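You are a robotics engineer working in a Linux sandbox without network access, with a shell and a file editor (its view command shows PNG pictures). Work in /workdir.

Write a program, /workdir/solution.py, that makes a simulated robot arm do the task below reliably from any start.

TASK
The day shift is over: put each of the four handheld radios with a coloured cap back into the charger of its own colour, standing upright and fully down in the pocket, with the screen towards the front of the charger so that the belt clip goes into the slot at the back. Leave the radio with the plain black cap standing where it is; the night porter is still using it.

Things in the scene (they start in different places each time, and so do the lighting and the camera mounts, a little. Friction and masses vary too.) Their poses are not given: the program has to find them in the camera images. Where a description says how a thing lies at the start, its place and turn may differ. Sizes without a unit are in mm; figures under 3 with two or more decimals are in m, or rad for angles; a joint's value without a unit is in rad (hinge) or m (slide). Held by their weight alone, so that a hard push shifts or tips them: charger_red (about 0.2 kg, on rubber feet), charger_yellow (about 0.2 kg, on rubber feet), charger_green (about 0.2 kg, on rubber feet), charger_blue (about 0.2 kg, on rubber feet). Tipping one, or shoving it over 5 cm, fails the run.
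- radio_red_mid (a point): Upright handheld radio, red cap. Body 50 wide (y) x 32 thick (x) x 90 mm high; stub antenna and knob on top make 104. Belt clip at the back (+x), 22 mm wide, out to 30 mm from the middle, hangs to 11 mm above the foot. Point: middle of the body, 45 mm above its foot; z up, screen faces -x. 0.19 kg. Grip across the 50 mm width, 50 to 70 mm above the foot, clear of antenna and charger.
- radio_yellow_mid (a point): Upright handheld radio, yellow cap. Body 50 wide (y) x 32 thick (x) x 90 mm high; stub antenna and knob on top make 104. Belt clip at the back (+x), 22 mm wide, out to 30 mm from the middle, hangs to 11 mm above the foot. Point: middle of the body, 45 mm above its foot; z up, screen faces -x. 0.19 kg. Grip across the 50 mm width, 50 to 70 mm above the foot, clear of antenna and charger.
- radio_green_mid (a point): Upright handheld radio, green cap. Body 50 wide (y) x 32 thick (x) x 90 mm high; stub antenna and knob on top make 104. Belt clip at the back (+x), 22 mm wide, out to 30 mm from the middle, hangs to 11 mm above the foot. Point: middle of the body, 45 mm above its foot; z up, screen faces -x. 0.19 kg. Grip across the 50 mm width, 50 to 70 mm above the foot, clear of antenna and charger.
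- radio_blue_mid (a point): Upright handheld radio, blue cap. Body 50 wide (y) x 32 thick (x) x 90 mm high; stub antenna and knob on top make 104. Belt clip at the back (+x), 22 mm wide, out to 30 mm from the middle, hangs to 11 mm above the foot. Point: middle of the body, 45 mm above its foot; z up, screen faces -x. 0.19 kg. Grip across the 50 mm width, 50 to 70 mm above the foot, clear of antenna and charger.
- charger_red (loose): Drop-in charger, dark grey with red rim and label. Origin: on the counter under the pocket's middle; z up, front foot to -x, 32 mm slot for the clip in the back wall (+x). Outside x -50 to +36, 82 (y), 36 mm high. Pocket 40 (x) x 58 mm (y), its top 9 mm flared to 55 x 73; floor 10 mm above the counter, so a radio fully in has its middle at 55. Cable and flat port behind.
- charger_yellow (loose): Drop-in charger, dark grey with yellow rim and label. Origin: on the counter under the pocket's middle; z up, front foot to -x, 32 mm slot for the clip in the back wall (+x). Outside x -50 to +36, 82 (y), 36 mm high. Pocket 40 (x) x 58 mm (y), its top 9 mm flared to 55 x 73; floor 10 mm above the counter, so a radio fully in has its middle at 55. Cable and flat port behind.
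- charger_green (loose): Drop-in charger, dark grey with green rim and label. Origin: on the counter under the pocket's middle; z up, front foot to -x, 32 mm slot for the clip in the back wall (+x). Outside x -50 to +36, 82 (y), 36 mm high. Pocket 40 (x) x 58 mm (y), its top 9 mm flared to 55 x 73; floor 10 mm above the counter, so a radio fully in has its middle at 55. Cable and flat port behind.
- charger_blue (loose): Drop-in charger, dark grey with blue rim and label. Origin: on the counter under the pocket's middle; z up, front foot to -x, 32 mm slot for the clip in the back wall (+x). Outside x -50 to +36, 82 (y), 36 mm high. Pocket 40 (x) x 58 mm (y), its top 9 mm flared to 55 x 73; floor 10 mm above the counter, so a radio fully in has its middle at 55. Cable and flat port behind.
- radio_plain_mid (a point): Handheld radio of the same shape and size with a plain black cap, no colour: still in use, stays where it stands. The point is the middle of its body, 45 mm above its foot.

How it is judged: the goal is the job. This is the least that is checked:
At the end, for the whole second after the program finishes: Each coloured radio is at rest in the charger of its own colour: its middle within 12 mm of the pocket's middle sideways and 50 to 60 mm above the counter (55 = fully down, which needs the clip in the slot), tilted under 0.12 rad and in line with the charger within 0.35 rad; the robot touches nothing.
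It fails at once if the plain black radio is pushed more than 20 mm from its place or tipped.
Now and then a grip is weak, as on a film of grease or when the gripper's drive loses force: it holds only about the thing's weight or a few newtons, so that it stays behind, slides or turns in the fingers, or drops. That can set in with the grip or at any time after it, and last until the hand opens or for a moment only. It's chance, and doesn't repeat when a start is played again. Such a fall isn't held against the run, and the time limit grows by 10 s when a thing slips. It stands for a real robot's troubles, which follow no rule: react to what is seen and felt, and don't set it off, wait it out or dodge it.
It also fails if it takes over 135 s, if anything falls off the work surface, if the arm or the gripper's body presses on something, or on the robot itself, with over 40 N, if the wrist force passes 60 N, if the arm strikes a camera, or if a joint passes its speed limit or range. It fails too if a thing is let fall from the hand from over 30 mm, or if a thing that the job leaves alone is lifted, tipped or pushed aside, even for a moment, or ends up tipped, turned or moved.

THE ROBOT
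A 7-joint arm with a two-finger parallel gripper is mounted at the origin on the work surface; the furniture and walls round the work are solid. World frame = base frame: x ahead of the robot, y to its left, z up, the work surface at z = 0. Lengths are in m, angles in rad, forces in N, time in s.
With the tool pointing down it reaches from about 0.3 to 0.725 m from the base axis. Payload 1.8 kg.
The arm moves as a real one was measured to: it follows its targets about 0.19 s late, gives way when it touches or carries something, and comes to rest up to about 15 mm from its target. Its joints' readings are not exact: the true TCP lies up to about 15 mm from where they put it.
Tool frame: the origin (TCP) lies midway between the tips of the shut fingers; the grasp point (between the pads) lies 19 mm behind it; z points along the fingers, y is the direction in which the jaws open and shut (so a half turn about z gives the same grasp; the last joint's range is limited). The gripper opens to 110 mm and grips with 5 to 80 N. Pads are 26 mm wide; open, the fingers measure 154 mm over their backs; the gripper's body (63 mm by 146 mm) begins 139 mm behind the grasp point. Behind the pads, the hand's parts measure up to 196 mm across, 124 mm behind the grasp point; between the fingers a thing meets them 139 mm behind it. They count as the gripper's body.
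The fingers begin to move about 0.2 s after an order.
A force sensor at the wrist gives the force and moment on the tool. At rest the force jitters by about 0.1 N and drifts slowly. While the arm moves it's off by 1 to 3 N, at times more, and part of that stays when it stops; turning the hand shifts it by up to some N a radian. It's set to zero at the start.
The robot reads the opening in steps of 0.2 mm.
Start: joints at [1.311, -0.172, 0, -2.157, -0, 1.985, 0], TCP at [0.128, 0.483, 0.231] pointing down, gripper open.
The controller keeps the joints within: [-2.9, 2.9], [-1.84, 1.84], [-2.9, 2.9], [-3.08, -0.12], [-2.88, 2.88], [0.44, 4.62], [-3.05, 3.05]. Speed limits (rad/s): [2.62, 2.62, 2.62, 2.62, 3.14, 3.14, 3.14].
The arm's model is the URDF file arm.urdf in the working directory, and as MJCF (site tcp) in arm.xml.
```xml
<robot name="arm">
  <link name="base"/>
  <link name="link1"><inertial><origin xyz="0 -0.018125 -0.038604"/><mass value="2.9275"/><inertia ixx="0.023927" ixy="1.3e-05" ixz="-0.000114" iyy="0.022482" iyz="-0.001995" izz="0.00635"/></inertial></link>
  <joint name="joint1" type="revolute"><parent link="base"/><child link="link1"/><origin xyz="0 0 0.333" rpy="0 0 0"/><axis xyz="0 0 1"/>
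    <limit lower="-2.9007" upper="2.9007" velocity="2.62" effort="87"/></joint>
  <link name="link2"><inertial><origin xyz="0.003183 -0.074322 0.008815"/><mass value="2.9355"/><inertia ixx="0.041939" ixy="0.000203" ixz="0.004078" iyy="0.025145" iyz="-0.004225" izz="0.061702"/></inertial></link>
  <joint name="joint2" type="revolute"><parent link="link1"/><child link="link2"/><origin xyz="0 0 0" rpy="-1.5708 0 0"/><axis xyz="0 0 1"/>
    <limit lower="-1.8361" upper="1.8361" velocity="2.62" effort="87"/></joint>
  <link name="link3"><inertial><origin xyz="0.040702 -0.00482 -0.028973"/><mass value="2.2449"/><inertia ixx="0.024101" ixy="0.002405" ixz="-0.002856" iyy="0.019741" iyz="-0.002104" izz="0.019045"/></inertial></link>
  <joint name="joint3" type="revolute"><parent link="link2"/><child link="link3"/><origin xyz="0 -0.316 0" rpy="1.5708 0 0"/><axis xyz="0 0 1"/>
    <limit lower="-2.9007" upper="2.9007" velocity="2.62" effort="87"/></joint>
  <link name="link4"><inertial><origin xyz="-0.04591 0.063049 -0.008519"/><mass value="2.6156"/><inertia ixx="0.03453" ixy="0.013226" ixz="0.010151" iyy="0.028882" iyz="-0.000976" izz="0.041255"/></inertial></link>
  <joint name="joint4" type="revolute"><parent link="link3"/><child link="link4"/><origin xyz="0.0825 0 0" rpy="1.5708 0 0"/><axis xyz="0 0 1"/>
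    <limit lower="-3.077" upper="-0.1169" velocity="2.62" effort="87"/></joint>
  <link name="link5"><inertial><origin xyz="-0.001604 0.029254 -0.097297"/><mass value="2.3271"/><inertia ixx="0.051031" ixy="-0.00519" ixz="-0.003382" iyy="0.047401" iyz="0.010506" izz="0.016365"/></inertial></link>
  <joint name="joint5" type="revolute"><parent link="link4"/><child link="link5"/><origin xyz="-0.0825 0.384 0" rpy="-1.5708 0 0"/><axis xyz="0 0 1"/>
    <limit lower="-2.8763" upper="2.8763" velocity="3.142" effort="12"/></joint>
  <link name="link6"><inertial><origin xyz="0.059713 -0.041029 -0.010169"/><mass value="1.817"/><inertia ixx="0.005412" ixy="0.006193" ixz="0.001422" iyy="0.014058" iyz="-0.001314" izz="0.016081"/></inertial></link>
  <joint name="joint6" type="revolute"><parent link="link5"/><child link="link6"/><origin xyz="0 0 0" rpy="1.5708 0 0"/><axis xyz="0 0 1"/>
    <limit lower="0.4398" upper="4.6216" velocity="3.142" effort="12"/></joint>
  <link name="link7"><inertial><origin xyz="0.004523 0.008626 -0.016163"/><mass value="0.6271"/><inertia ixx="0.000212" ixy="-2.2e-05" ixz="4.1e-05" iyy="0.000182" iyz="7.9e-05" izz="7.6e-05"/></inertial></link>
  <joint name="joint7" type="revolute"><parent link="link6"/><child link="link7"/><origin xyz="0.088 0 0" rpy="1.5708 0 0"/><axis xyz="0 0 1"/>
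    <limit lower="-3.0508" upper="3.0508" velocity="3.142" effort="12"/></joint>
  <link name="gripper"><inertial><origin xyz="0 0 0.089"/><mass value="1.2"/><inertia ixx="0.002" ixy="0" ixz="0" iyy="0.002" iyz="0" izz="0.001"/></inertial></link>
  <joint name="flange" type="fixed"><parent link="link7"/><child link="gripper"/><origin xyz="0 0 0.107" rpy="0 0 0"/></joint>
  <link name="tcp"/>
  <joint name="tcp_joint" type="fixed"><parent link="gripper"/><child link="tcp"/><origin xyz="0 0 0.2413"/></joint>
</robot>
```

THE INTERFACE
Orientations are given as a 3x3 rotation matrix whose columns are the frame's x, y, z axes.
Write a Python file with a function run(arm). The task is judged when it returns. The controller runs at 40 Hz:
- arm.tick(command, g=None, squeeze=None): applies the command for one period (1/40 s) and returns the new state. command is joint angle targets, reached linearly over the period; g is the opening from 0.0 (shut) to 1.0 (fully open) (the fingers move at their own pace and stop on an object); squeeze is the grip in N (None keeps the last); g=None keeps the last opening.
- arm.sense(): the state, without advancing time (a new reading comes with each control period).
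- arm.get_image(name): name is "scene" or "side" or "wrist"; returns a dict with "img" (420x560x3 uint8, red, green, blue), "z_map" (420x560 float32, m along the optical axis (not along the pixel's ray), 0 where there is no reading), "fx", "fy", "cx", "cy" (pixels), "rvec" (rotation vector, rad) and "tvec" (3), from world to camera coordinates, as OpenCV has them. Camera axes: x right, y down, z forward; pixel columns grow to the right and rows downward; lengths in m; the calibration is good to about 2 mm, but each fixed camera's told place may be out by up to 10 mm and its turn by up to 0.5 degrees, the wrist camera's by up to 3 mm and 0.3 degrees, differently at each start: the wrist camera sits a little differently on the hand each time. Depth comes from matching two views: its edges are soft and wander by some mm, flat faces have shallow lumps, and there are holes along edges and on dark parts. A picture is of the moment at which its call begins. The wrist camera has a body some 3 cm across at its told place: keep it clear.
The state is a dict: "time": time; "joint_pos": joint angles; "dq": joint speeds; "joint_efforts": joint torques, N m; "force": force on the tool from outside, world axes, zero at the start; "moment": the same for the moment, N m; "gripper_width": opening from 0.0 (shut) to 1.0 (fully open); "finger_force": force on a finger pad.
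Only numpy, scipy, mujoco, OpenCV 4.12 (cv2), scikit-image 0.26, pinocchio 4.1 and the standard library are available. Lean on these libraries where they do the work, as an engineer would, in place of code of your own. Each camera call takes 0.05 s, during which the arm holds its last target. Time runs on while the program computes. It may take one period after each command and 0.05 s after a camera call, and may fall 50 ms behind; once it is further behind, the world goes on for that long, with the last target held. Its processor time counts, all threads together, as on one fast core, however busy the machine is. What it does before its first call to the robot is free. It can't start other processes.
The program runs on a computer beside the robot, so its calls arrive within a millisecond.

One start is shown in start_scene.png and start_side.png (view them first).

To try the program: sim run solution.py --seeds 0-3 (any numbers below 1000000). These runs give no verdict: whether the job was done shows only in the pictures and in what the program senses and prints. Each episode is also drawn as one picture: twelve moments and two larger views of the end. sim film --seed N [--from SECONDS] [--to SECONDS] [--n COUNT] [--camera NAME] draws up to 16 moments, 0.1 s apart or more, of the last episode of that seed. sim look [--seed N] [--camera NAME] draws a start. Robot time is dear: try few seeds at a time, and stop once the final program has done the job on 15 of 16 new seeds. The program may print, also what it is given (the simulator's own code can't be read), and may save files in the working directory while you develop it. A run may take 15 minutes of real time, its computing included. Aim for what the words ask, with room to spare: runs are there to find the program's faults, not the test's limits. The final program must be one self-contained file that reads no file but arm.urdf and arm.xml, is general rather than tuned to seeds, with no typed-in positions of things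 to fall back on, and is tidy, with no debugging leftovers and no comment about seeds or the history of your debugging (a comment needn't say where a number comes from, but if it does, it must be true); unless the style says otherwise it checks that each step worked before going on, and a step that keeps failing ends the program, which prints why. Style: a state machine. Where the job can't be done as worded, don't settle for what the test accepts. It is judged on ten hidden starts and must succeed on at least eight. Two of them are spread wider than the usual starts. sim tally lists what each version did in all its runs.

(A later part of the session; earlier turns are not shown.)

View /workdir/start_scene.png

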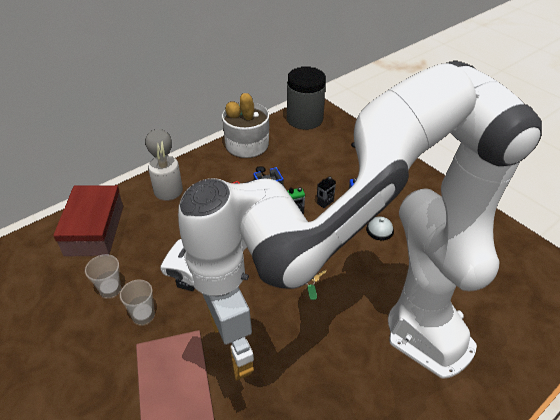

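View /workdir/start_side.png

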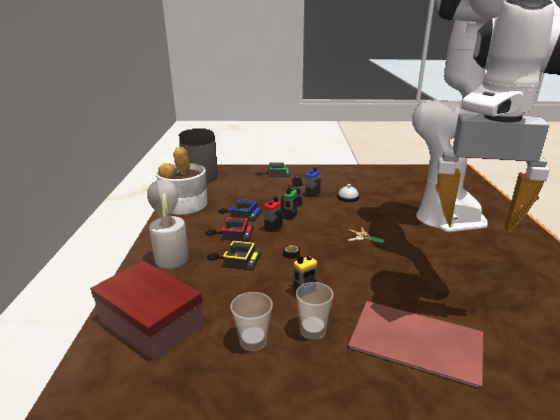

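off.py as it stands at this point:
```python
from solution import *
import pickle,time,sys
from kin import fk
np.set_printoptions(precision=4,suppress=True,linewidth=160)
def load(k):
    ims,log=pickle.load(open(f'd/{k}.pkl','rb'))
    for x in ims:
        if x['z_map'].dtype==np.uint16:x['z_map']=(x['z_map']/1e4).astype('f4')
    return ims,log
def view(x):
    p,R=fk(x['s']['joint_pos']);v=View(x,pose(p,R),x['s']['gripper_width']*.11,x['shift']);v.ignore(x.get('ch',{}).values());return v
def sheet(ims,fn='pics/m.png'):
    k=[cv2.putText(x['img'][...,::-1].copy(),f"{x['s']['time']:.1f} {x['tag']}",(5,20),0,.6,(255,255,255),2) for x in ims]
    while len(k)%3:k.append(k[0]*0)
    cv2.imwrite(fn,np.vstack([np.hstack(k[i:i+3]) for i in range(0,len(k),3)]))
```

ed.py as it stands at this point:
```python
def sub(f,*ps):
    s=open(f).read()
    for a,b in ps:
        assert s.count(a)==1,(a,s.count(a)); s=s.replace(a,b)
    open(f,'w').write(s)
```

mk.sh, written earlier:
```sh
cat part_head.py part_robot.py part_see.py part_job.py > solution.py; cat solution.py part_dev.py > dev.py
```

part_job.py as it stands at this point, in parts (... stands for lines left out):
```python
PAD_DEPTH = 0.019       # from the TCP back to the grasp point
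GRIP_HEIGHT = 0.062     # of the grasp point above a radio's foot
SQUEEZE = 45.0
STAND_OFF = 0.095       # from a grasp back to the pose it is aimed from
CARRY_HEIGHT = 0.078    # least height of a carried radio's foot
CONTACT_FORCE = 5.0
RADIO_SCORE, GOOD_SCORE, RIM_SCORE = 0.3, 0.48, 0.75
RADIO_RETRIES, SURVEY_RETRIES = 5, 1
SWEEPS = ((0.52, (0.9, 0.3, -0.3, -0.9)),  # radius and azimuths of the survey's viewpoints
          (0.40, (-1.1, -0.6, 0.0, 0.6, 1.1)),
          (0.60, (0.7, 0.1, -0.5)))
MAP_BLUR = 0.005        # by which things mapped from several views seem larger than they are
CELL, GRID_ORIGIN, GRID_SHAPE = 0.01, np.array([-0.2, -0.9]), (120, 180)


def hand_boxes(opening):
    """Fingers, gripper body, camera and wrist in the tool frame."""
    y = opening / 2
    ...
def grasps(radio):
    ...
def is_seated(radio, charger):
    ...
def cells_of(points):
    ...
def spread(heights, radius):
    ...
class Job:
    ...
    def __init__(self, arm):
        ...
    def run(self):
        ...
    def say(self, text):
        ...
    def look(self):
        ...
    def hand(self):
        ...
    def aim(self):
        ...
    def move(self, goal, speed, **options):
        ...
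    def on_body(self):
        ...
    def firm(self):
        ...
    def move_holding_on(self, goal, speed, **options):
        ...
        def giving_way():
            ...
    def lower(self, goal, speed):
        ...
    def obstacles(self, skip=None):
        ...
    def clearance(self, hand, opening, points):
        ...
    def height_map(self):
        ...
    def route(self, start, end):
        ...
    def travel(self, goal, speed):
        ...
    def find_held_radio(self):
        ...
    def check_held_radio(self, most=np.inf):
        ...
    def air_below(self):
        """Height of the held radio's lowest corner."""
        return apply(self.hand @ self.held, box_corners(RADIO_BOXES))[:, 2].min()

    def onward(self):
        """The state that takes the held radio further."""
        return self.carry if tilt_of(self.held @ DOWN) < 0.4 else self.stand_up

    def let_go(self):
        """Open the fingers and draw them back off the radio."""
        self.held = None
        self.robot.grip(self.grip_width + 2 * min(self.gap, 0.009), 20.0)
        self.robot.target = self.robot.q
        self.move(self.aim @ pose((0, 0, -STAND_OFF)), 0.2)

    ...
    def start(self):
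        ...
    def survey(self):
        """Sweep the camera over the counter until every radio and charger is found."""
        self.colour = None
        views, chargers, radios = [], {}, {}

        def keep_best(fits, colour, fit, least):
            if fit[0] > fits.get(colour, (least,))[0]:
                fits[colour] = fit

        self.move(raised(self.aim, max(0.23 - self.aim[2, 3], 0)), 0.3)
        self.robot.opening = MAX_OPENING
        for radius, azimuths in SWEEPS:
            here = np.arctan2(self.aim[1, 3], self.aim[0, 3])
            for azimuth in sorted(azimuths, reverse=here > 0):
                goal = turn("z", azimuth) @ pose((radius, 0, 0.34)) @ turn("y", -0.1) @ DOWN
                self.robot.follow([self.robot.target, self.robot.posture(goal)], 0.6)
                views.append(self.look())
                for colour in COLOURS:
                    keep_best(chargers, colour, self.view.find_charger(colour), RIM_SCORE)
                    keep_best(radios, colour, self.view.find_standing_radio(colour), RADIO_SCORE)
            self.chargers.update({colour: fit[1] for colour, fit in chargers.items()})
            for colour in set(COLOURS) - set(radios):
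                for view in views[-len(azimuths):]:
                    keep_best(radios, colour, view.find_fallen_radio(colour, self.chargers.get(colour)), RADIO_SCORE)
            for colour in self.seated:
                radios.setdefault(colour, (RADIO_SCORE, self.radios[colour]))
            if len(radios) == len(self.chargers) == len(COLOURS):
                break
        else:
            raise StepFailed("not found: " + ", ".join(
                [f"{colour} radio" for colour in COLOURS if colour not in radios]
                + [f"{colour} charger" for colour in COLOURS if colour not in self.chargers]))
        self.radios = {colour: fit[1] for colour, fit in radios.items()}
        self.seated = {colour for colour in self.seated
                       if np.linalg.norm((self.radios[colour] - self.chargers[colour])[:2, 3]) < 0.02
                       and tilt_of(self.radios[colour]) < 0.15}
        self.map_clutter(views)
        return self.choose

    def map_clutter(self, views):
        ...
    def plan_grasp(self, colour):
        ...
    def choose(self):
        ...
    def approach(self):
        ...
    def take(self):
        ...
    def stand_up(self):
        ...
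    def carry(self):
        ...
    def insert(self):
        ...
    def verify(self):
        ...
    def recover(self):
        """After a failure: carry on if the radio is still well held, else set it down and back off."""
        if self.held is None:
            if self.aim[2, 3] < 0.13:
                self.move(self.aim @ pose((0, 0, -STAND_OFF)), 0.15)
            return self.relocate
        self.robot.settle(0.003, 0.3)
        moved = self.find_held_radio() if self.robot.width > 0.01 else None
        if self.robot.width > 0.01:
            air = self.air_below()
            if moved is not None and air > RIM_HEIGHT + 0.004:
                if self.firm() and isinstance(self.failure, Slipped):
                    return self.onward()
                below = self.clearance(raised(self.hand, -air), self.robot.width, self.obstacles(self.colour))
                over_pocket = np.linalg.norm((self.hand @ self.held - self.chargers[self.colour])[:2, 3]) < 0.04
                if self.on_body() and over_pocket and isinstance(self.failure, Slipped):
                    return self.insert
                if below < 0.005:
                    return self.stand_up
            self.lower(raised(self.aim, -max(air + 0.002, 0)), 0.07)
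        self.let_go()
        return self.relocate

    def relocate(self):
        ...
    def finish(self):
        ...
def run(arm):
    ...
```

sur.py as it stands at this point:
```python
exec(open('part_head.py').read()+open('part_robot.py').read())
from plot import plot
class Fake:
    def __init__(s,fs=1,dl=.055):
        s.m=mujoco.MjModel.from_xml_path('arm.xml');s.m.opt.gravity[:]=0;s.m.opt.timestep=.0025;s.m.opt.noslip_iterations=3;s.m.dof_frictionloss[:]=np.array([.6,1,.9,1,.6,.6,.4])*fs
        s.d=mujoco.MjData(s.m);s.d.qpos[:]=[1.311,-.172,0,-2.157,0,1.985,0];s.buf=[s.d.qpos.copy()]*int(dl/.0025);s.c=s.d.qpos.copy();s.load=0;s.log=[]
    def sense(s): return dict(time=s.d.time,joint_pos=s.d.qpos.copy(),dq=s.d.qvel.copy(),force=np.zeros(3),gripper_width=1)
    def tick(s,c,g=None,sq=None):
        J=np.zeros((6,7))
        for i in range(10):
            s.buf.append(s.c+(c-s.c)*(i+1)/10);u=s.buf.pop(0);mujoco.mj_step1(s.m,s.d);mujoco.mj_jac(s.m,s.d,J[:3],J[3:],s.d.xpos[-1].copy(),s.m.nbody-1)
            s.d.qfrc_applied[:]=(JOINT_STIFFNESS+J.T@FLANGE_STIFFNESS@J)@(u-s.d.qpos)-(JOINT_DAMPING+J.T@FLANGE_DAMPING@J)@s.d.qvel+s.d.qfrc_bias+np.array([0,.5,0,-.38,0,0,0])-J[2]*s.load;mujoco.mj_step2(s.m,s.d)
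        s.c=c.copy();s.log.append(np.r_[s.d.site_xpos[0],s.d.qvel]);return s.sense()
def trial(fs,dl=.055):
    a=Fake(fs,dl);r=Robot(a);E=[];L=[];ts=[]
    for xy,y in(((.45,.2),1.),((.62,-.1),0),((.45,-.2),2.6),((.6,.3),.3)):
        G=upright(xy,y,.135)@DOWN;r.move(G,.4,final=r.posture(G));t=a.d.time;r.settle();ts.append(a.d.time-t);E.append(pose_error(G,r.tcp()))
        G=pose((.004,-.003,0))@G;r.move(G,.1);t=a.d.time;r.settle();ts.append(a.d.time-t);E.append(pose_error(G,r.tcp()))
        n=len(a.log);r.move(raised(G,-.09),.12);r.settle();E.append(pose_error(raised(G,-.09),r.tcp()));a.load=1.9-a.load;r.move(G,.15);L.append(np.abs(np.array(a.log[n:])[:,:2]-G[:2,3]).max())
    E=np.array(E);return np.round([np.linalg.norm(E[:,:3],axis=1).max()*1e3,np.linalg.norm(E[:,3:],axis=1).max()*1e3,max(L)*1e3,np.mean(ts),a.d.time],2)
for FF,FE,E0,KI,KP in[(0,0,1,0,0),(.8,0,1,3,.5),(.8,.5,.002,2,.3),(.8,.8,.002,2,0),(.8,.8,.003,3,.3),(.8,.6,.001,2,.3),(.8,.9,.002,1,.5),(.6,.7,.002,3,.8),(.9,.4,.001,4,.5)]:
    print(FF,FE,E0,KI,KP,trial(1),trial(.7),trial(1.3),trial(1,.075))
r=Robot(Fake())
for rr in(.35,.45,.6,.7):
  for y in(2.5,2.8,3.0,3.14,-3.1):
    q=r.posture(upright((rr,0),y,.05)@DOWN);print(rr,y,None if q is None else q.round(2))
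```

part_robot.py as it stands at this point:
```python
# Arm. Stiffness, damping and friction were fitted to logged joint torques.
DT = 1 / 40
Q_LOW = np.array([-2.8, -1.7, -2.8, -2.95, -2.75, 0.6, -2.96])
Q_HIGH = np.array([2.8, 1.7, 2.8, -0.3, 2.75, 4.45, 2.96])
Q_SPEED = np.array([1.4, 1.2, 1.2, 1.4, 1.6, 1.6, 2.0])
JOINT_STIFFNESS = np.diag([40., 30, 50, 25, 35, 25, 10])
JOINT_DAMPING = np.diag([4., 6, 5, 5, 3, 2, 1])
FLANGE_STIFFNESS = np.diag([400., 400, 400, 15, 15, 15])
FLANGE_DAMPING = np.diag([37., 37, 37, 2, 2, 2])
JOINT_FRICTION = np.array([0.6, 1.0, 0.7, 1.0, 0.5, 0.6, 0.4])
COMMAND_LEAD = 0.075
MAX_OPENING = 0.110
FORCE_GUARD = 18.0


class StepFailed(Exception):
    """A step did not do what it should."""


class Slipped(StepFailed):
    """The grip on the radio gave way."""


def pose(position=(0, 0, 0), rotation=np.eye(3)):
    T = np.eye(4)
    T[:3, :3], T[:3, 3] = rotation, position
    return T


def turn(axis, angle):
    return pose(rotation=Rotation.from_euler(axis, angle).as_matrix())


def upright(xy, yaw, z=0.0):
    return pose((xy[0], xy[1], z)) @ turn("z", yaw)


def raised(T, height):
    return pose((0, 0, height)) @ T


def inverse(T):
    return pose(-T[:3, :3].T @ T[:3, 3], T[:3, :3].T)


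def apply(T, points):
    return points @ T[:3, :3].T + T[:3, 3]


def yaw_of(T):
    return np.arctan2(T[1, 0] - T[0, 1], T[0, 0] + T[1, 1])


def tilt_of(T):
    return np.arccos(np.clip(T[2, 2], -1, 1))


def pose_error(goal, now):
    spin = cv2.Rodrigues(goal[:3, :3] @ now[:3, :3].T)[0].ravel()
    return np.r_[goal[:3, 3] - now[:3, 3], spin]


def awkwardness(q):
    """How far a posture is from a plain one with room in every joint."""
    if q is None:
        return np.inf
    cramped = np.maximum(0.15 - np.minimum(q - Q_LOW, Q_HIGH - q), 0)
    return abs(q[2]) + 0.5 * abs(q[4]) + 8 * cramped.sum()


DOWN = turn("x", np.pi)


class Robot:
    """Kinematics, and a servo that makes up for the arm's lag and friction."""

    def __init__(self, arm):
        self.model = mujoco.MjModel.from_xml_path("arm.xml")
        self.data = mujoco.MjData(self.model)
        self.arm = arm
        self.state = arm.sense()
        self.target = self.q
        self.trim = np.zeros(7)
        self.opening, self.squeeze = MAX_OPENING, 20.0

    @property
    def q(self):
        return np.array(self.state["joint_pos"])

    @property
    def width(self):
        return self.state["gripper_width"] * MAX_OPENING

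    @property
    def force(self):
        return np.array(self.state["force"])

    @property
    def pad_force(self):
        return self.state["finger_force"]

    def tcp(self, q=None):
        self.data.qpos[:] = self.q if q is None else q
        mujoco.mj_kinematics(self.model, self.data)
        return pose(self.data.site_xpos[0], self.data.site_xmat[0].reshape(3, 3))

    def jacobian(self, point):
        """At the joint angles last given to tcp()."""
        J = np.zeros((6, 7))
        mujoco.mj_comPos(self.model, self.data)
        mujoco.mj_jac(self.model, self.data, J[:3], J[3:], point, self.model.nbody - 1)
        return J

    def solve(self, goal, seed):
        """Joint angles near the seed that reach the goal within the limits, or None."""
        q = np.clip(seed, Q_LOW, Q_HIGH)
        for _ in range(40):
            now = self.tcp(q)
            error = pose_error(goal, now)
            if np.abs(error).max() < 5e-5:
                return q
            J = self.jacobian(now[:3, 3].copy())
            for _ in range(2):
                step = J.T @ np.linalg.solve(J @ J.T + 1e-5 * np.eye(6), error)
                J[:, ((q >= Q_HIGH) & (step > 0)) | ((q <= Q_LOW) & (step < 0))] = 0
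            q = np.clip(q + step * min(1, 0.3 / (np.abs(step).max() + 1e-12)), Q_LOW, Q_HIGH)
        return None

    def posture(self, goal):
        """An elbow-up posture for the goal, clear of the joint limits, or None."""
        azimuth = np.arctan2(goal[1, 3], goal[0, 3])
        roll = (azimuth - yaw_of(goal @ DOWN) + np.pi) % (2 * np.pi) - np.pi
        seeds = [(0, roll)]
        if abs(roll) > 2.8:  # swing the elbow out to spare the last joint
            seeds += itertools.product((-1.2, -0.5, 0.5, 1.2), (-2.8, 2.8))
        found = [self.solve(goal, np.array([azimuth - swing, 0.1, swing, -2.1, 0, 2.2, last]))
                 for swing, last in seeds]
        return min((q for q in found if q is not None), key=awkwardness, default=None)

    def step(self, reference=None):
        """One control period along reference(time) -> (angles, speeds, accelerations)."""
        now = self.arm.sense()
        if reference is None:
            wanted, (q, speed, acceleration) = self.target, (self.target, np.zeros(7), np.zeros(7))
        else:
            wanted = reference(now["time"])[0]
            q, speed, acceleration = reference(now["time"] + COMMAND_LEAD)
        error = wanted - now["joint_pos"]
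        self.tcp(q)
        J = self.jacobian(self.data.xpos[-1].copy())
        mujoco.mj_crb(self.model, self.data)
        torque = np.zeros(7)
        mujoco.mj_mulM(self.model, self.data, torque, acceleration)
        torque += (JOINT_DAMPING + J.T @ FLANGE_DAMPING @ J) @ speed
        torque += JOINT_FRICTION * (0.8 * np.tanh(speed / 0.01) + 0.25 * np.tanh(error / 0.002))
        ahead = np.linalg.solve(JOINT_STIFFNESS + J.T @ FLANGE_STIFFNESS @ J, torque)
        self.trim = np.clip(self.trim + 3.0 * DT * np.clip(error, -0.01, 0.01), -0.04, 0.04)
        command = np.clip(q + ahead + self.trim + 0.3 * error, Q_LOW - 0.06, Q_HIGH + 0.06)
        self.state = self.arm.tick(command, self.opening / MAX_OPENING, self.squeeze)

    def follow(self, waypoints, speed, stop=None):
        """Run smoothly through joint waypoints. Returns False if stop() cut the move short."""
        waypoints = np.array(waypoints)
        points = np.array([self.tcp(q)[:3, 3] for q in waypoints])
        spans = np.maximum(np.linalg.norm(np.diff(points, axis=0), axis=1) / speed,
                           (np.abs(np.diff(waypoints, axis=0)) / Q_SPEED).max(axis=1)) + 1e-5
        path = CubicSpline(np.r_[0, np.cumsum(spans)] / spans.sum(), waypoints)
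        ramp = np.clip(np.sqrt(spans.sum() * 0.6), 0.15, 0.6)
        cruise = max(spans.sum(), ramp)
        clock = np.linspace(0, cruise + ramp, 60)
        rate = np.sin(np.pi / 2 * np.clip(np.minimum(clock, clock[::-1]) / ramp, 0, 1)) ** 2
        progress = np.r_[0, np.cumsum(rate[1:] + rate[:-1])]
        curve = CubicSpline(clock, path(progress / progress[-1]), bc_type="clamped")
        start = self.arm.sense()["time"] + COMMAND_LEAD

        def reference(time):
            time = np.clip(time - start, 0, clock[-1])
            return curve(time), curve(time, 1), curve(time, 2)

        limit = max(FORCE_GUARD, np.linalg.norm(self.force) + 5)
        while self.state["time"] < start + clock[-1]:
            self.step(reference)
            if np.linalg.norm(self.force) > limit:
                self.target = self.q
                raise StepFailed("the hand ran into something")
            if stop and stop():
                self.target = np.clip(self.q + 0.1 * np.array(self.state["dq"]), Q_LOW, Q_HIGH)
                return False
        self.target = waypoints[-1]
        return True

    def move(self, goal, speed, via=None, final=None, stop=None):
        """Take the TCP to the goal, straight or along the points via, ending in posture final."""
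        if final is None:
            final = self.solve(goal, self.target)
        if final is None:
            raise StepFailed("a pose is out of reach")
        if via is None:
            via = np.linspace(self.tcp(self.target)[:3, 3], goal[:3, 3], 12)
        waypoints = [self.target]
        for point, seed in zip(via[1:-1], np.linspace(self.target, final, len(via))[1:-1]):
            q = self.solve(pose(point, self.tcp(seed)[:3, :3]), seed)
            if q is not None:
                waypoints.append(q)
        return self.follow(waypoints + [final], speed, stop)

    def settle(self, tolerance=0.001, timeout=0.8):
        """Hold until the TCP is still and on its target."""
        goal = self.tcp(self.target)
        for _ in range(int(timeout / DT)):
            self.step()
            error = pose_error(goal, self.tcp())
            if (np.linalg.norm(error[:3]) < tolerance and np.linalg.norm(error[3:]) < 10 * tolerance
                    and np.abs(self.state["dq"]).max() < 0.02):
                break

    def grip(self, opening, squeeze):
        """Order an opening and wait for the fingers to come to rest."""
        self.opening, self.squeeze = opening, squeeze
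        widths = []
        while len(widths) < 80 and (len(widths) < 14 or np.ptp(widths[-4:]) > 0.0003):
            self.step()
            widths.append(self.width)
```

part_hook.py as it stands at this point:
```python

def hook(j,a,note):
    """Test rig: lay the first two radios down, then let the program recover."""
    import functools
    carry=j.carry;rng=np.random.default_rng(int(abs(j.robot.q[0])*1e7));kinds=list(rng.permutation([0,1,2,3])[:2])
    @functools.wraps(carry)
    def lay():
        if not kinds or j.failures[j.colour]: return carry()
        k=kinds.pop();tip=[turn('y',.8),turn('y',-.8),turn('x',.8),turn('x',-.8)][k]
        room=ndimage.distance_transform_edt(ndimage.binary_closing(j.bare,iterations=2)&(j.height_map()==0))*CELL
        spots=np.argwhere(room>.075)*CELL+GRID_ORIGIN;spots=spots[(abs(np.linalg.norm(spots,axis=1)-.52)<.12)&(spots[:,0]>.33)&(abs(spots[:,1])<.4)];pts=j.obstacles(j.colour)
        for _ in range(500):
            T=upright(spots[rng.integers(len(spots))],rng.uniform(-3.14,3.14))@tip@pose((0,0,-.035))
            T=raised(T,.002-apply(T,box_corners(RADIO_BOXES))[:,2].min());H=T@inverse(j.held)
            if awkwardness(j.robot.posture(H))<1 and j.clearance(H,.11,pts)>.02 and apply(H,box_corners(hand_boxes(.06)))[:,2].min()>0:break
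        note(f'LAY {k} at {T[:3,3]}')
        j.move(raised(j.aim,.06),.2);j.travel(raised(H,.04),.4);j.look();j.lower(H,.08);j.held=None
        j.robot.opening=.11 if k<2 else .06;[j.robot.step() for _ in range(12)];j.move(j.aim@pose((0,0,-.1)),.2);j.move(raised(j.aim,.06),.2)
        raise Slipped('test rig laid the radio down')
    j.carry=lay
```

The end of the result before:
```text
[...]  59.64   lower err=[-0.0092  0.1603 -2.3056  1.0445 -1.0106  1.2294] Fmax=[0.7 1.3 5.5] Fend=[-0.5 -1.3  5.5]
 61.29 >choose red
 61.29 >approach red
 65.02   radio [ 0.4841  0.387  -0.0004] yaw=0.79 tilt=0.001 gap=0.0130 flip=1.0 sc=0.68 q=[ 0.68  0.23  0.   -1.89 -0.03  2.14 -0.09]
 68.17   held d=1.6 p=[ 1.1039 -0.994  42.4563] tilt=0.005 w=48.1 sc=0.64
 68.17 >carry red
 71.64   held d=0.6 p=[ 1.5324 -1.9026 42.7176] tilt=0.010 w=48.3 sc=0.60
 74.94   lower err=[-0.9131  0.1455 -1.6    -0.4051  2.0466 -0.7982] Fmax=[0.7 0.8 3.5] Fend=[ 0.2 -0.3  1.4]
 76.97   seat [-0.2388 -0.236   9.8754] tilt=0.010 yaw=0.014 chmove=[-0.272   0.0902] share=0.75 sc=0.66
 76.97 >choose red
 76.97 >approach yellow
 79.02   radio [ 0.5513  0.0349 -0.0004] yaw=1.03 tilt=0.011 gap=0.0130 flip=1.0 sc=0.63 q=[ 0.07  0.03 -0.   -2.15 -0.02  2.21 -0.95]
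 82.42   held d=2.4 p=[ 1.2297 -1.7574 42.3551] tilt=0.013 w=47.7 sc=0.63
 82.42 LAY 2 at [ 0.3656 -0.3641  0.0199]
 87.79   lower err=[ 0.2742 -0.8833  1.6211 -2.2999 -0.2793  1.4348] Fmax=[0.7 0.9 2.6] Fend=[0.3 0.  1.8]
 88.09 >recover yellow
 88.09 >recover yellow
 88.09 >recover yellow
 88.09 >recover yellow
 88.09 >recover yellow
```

```bash
cd /workdir; cat > t3.py <<'E'
from off import *
ims,_=load(sys.argv[1]);S=[x for x in ims if x['tag']=='survey'][int(sys.argv[2]):int(sys.argv[3])];sheet(S)
for x in S:
    v=view(x);print(round(x['s']['time'],1))
    for c in COLOURS:
        s,T=v.find_charger(c)
        if T is not None:print('  ch',c,round(s,2),T[:3,3],round(yaw_of(T),3))
        s,T=v.find_standing_radio(c)
        if T is not None:print('  ra',c,round(s,2),T[:3,3],round(yaw_of(T),3),round(tilt_of(T),3))
        if x['ch'] and s<.3:
          t=time.time();s,T=v.find_fallen_radio(c,x['ch'].get(c))
          if T is not None:print('  fallen',c,round(s,2),T[:3,3],T[2,:3],round(time.time()-t,2))
E
python3 t3.py 14998 0 21
```

View /workdir/pics/m.png

```text
2.0
3.4
  ch red 1.0 [ 0.5878 -0.0698  0.    ] 0.007
  ch yellow 0.7 [0.6702 0.2512 0.    ] -0.064
  ra yellow 0.58 [ 0.5492  0.0338 -0.0006] 1.026 0.012
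  ch green 1.0 [0.6847 0.0546 0.    ] 0.249
4.8
  ch red 1.0 [ 0.5904 -0.0747  0.    ] 0.004
  ra red 0.59 [ 0.4345 -0.2317 -0.0005] -3.075 0.023
  ra yellow 0.61 [ 0.5491  0.03   -0.0004] 1.072 0.004
  ch green 1.0 [0.6873 0.0496 0.    ] 0.254
  ra green 0.32 [ 0.5059 -0.2072 -0.0005] -1.331 0.015
  ch blue 1.0 [ 0.6238 -0.2626  0.    ] -0.176
  ra blue 0.09 [ 0.4697 -0.019  -0.0007] -1.977 0.032
6.4
  ra red 0.42 [ 0.4312 -0.2314 -0.0004] -3.136 0.043
  ra green 0.51 [ 0.5068 -0.212  -0.0005] -1.361 0.004
  ch blue 0.75 [ 0.6237 -0.2682  0.    ] -0.188
8.1
  ra red 0.58 [ 0.4319 -0.234  -0.0002] -3.074 0.023
9.5
  ch red 1.0 [ 0.589  -0.0786  0.    ] 0.007
  ra red 0.48 [ 0.431  -0.2324 -0.0007] -3.078 0.03
  ra yellow 0.47 [ 0.5475  0.0274 -0.0024] 1.043 0.001
  ra green 0.48 [ 0.5056 -0.2098 -0.0004] -1.367 0.014
  ra blue 0.55 [ 0.4726 -0.0148 -0.0003] -1.923 0.002
11.0
  ch red 0.77 [ 0.5884 -0.0736  0.    ] 0.012
  ra red 0.5 [ 0.4331 -0.2288 -0.0007] -3.05 0.021
  ra yellow 0.35 [ 0.5496  0.032  -0.0005] 1.002 0.015
  ra green 0.62 [ 0.5061 -0.2063 -0.0005] -1.331 0.007
  ra blue 0.27 [ 0.4711 -0.0139 -0.0003] -1.876 0.032
  fallen blue -0.44 [0.5475 0.0325 0.0737] [-0.9999  0.012   0.0042] 0.15
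12.5
  ra yellow 0.47 [ 0.5462  0.0319 -0.0001] 1.016 0.01
  ra blue 0.62 [ 0.4689 -0.0085 -0.0004] -1.95 0.018
13.9
15.6
  ch yellow 1.0 [0.6665 0.2541 0.    ] -0.071
17.1
  ch red 0.99 [ 0.5889 -0.0698  0.    ] -0.001
  ch yellow 1.0 [0.6713 0.2505 0.    ] -0.063
  ra yellow 0.51 [ 0.5484  0.0348 -0.0007] 0.985 0.01
  ch green 1.0 [0.6859 0.0544 0.    ] 0.25
  ra green -0.74 [ 0.5478 -0.2003  0.0019] -2.877 0.127
  fallen green 0.04 [ 0.5085 -0.2125 -0.0014] [0.0825 0.0109 0.9965] 0.16
  ra blue 0.59 [ 0.4702 -0.0071 -0.0008] -1.916 0.008
18.7
  ch red 1.0 [ 0.5912 -0.0757  0.    ] 0.003
  ra red 0.6 [ 0.4346 -0.2288 -0.0006] -3.097 0.003
  ra yellow 0.19 [ 0.5625  0.0323 -0.0005] 2.659 0.024
  fallen yellow 0.19 [ 0.5626  0.0323 -0.0006] [0.0233 0.0055 0.9997] 0.17
  ra green 0.49 [ 0.5059 -0.2068 -0.0003] -1.357 0.021
  ch blue 1.0 [ 0.6247 -0.2636  0.    ] -0.179
35.5
  fallen red 0.49 [0.4987 0.3246 0.024 ] [-0.0136 -0.9999  0.0066] 0.18
  fallen yellow -0.01 [ 0.4366  0.2113 -0.0285] [-0.8904  0.1262  0.4374] 0.16
36.9
  ch red 1.0 [ 0.5875 -0.0697  0.    ] 0.004
  fallen red 0.39 [0.5047 0.3256 0.0238] [-0.0337 -0.9994  0.0105] 0.16
  ch yellow 0.75 [0.6702 0.2512 0.    ] -0.066
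  ra yellow 0.61 [ 0.5476  0.0339 -0.0006] 1.01 0.011
  ch green 0.99 [0.6844 0.0547 0.    ] 0.248
38.4
  ch red 1.0 [ 0.5904 -0.0749  0.    ] 0.004
  ra yellow 0.58 [ 0.5501  0.0307 -0.0005] 1.042 0.012
  ch green 0.98 [0.6874 0.0496 0.    ] 0.257
  ra green 0.47 [ 0.5063 -0.205  -0.0003] -1.299 0.021
  ch blue 1.0 [ 0.6239 -0.2627  0.    ] -0.179
  ra blue -0.0 [ 0.4735 -0.0144  0.0009] -2.49 0.027
  fallen blue -0.36 [0.5679 0.0324 0.0651] [-0.0081 -0.9999 -0.0149] 0.16
39.9
  ra green 0.56 [ 0.5078 -0.2119 -0.0007] -1.332 0.015
  ch blue 0.75 [ 0.6237 -0.2686  0.    ] -0.174
41.9
43.2
  ch red 1.0 [ 0.5888 -0.0788  0.    ] 0.017
  ra yellow 0.44 [ 0.5469  0.028  -0.0032] 0.995 0.01
  ra green 0.55 [ 0.5065 -0.2098 -0.0003] -1.329 0.017
  ra blue 0.57 [ 0.4715 -0.0137 -0.0005] -1.931 0.012
44.7
  ch red 0.74 [ 0.5888 -0.0735  0.    ] 0.008
  ra yellow 0.44 [ 0.5497  0.0335 -0.0003] 1.044 0.031
  ra green 0.54 [ 0.5039 -0.2085 -0.0004] -1.311 0.02
  ra blue 0.37 [ 0.4716 -0.0147 -0.0003] -1.931 0.043
46.1
  fallen red 0.54 [0.503  0.3236 0.0239] [-0.0276 -0.9996  0.0063] 0.17
  ra yellow 0.44 [ 0.5462  0.032  -0.0004] 0.974 0.009
  ra blue 0.61 [ 0.4701 -0.0094 -0.0003] -1.954 0.03
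47.4
  fallen red 0.65 [0.5002 0.3239 0.0238] [-0.0268 -0.9996  0.0071] 0.14
```

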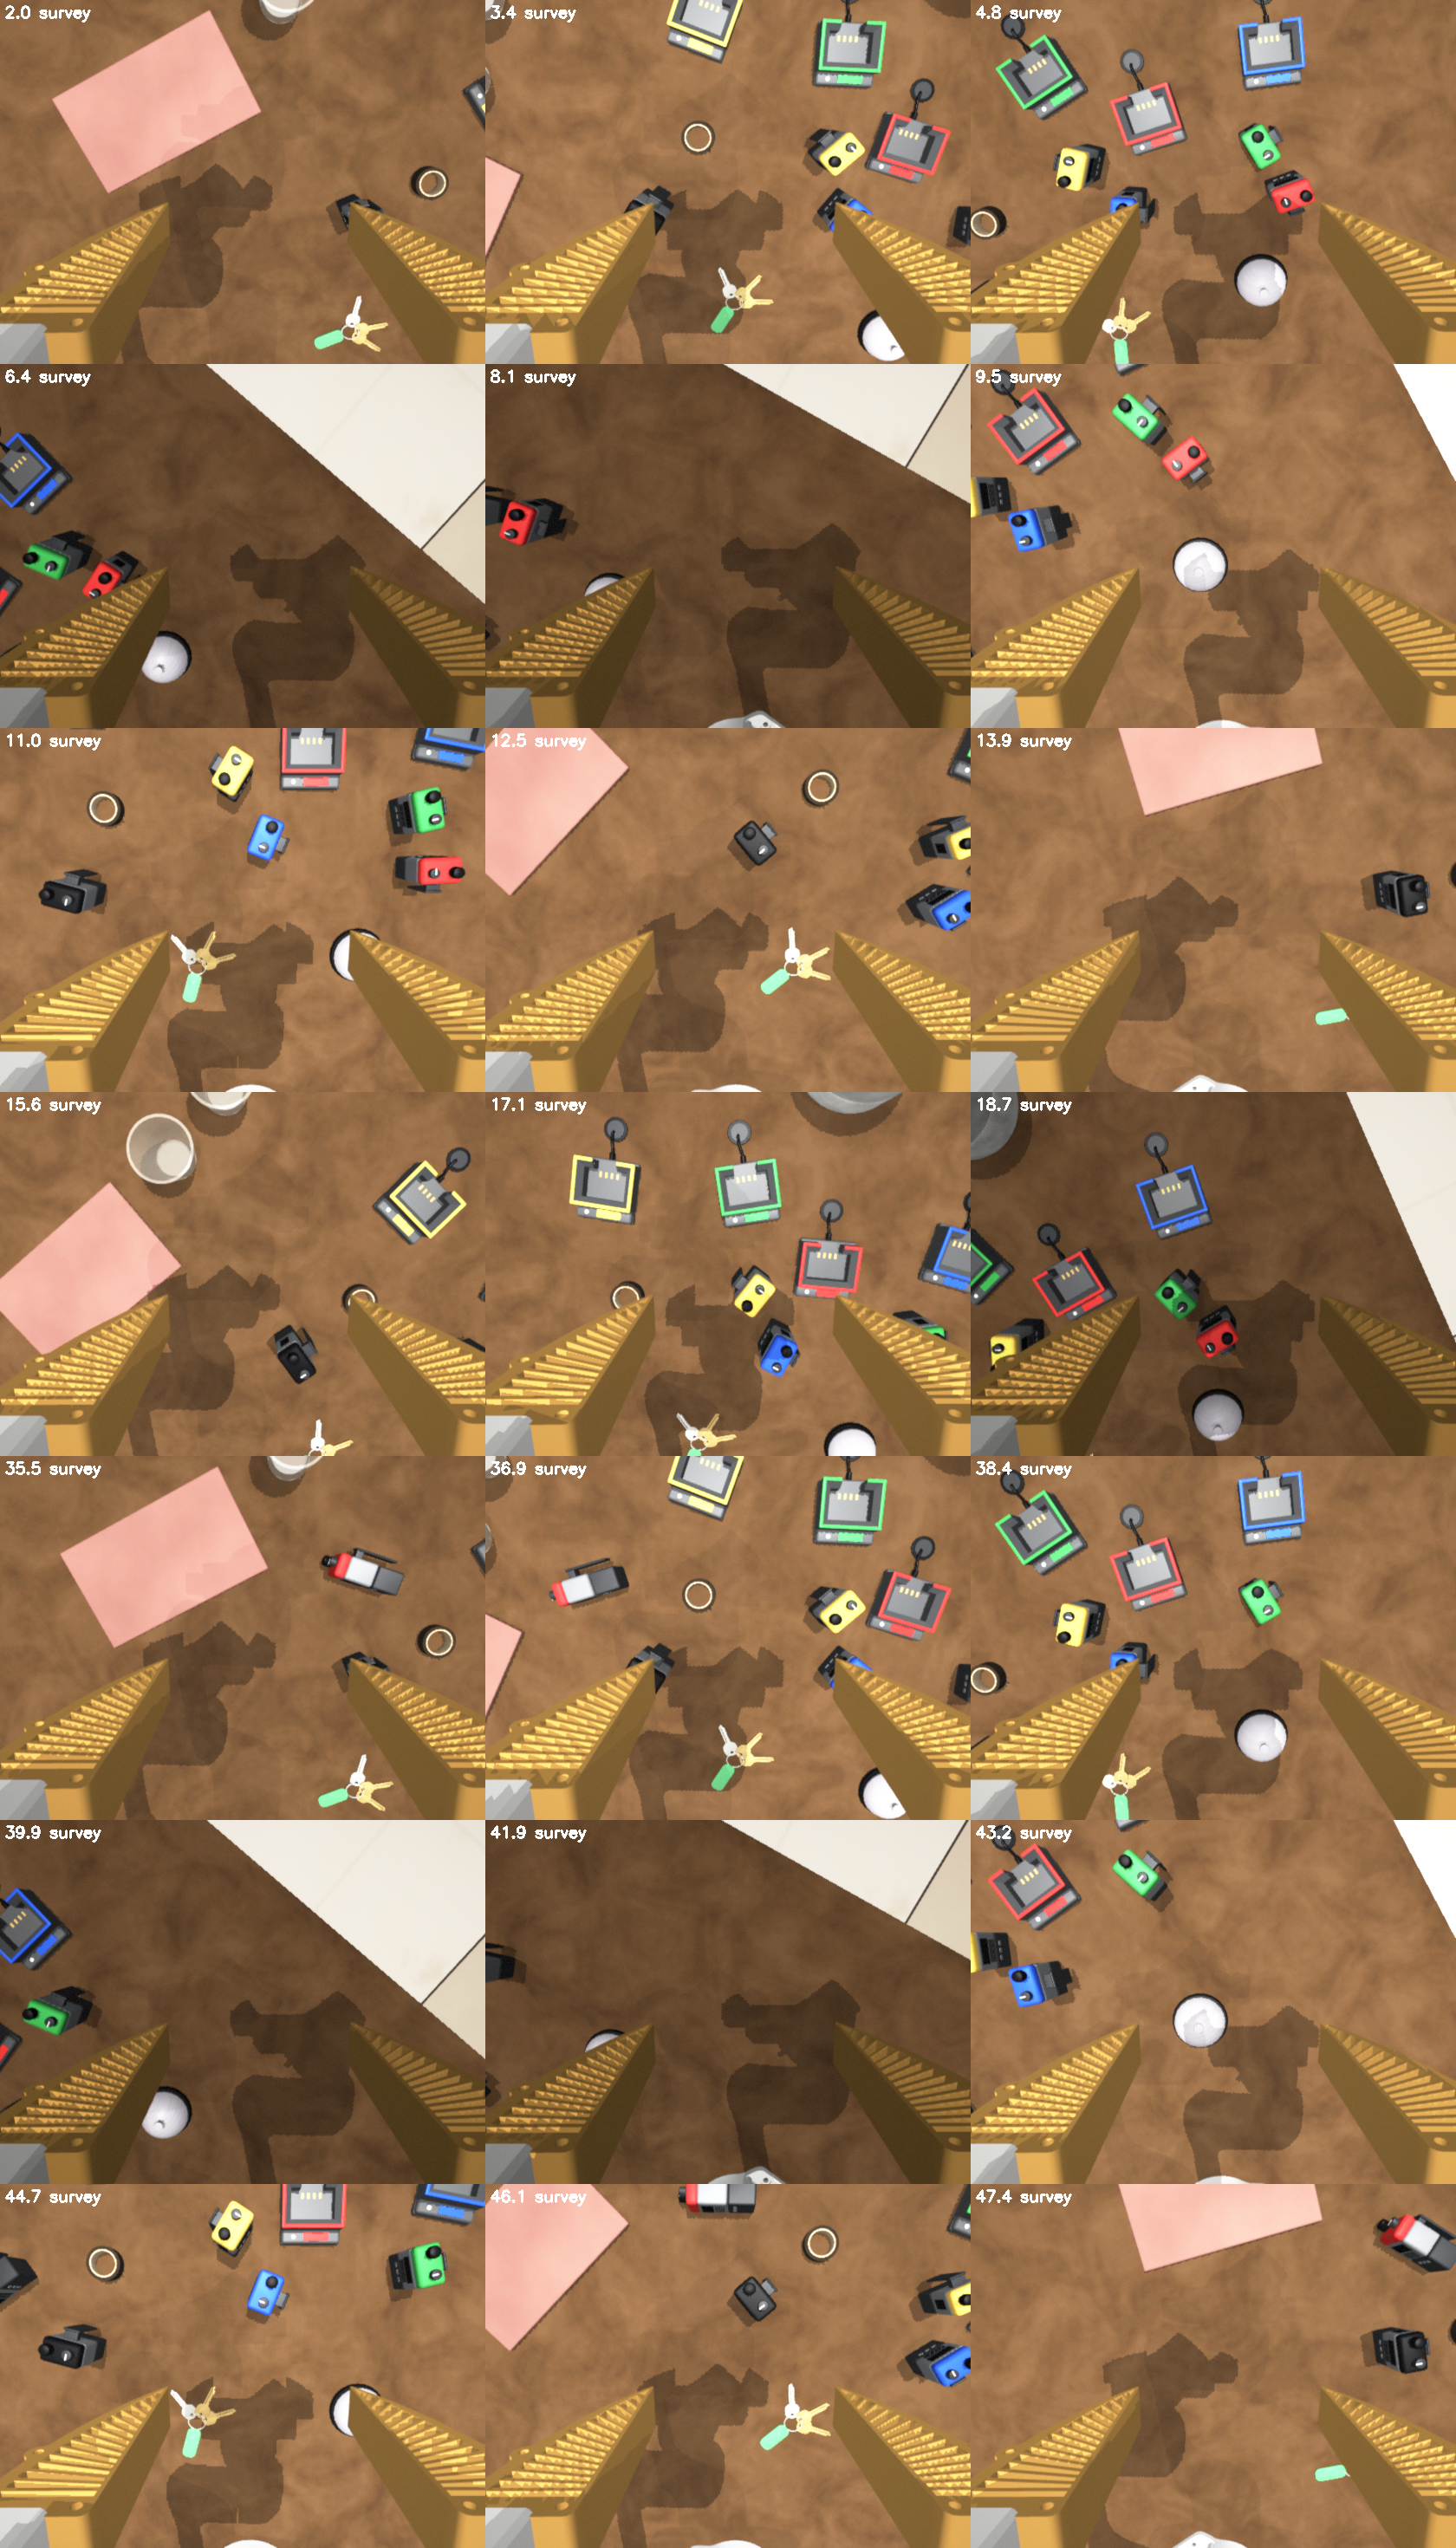

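```bash
cd /workdir; python3 - <<'E'
from ed import sub
sub('part_job.py',
('''SWEEPS = ((0.52, (0.9, 0.3, -0.3, -0.9)),  # radius and azimuths of the survey's viewpoints
          (0.40, (-1.1, -0.6, 0.0, 0.6, 1.1)),
          (0.60, (0.7, 0.1, -0.5)))
''','''# The survey's viewpoints: radius, turn of the hand, azimuths. The first sweep holds the camera
# sideways, so that the part of its picture above the fingers spans the arm's whole reach.
SWEEPS = ((0.53, np.pi / 2, np.linspace(-0.85, 0.8, 6)),
          (0.42, 0.0, np.linspace(-1.2, 1.2, 5)),
          (0.60, -np.pi / 2, np.linspace(-0.7, 0.9, 5)))
SURVEY_HEIGHT = 0.35
'''),
("for radius, azimuths in SWEEPS","for radius, yaw, azimuths in SWEEPS"),
('''pose((radius, 0, 0.34)) @ turn("y", -0.1) @ DOWN''','''upright((radius, 0), yaw, SURVEY_HEIGHT) @ DOWN'''),
('''    def let_go(self):''','''    def back_off(self):
        """Draw the hand back along its fingers, or straight up if it is slanted."""
        slanted = tilt_of(self.aim @ DOWN) > 0.4
        self.move(raised(self.aim, STAND_OFF) if slanted else self.aim @ pose((0, 0, -STAND_OFF)), 0.2)

    def let_go(self):'''),
('''        """Open the fingers and draw them back off the radio."""\n''',''),
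('''        self.robot.target = self.robot.q
        self.move(self.aim @ pose((0, 0, -STAND_OFF)), 0.2)
''','''        self.robot.target = self.robot.q
        self.back_off()
'''),
("self.move(self.aim @ pose((0, 0, -STAND_OFF)), 0.15)","self.back_off()"))
sub('part_robot.py',
('''        return min((q for q in found if q is not None), key=awkwardness, default=None)
''','''        return min((q for q in found if q is not None and self.wrist_is_free(q)),
                   key=awkwardness, default=None)

    def wrist_is_free(self, q):
        """Whether the wrist keeps off the arm's own column and the counter."""
        self.tcp(q)
        wrist = self.data.xpos[-3:-1]
        return np.hypot(*wrist[:, :2].T).min() > 0.19 and wrist[:, 2].min() > 0.17
'''),("clear of the joint limits, or None","clear of the joint limits and of the arm itself, or None"))
sub('part_hook.py',("j.move(j.aim@pose((0,0,-.1)),.2);j.move(raised(j.aim,.06),.2)","j.move(raised(j.aim,.12),.2)"))
E
sh mk.sh; cat > t4.py <<'E'
from off import *
import glob,collections
R=collections.defaultdict(list)
for f in glob.glob('d/1*.pkl'):
  for x in load(f[2:-4])[0]:
    v=view(x);hsv=cv2.cvtColor(x['img'],cv2.COLOR_RGB2HSV)
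    for c in COLOURS:
        s,T=v.find_standing_radio(c)
        if s>.2:
            L=apply(inverse(T),v.points);m=v.sharp&(abs(L[...,0])<.013)&(abs(L[...,1])<.022)&(abs(L[...,2]-.09)<.002)
            if m.sum()>100:
                h=hsv[m].astype(int);h[:,0]=(h[:,0]+10)%180-10;R[c].append([*np.median(h,0),v.colours[c][m].mean(),s])
for c in R:
    a=np.array(R[c]);print(c,len(a),a.min(0),a.max(0));print(a[np.argsort(a[:,1])[:3]])
E
python3 t4.py
```

```text
green 44 [64.     94.     86.      0.9846  0.2251] [ 71.     163.     255.       1.       0.6713]
[[ 71.      94.     255.       1.       0.6087]
 [ 71.      94.     255.       0.9913   0.558 ]
 [ 70.     107.     255.       0.9902   0.4615]]
yellow 47 [ 22.      18.     229.       0.2701   0.2185] [ 30.     170.     255.       1.       0.6801]
[[ 30.      18.     255.       0.2701   0.4067]
 [ 30.      26.     255.       0.2729   0.3062]
 [ 30.      27.     255.       0.29     0.2185]]
red 35 [  0.      96.     199.       0.5922   0.2404] [  1.    195.    255.      1.      0.666]
[[  1.      96.     255.       0.5922   0.5097]
 [  1.     121.     255.       0.9964   0.4839]
 [  1.     125.     255.       1.       0.6381]]
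blue 34 [ 97.     104.     120.       0.4253   0.228 ] [113.     208.     255.       1.       0.6569]
[[ 97.     104.     255.       0.4253   0.425 ]
 [ 97.     120.5    255.       0.6953   0.5654]
 [101.     129.     255.       0.8976   0.2718]]
```

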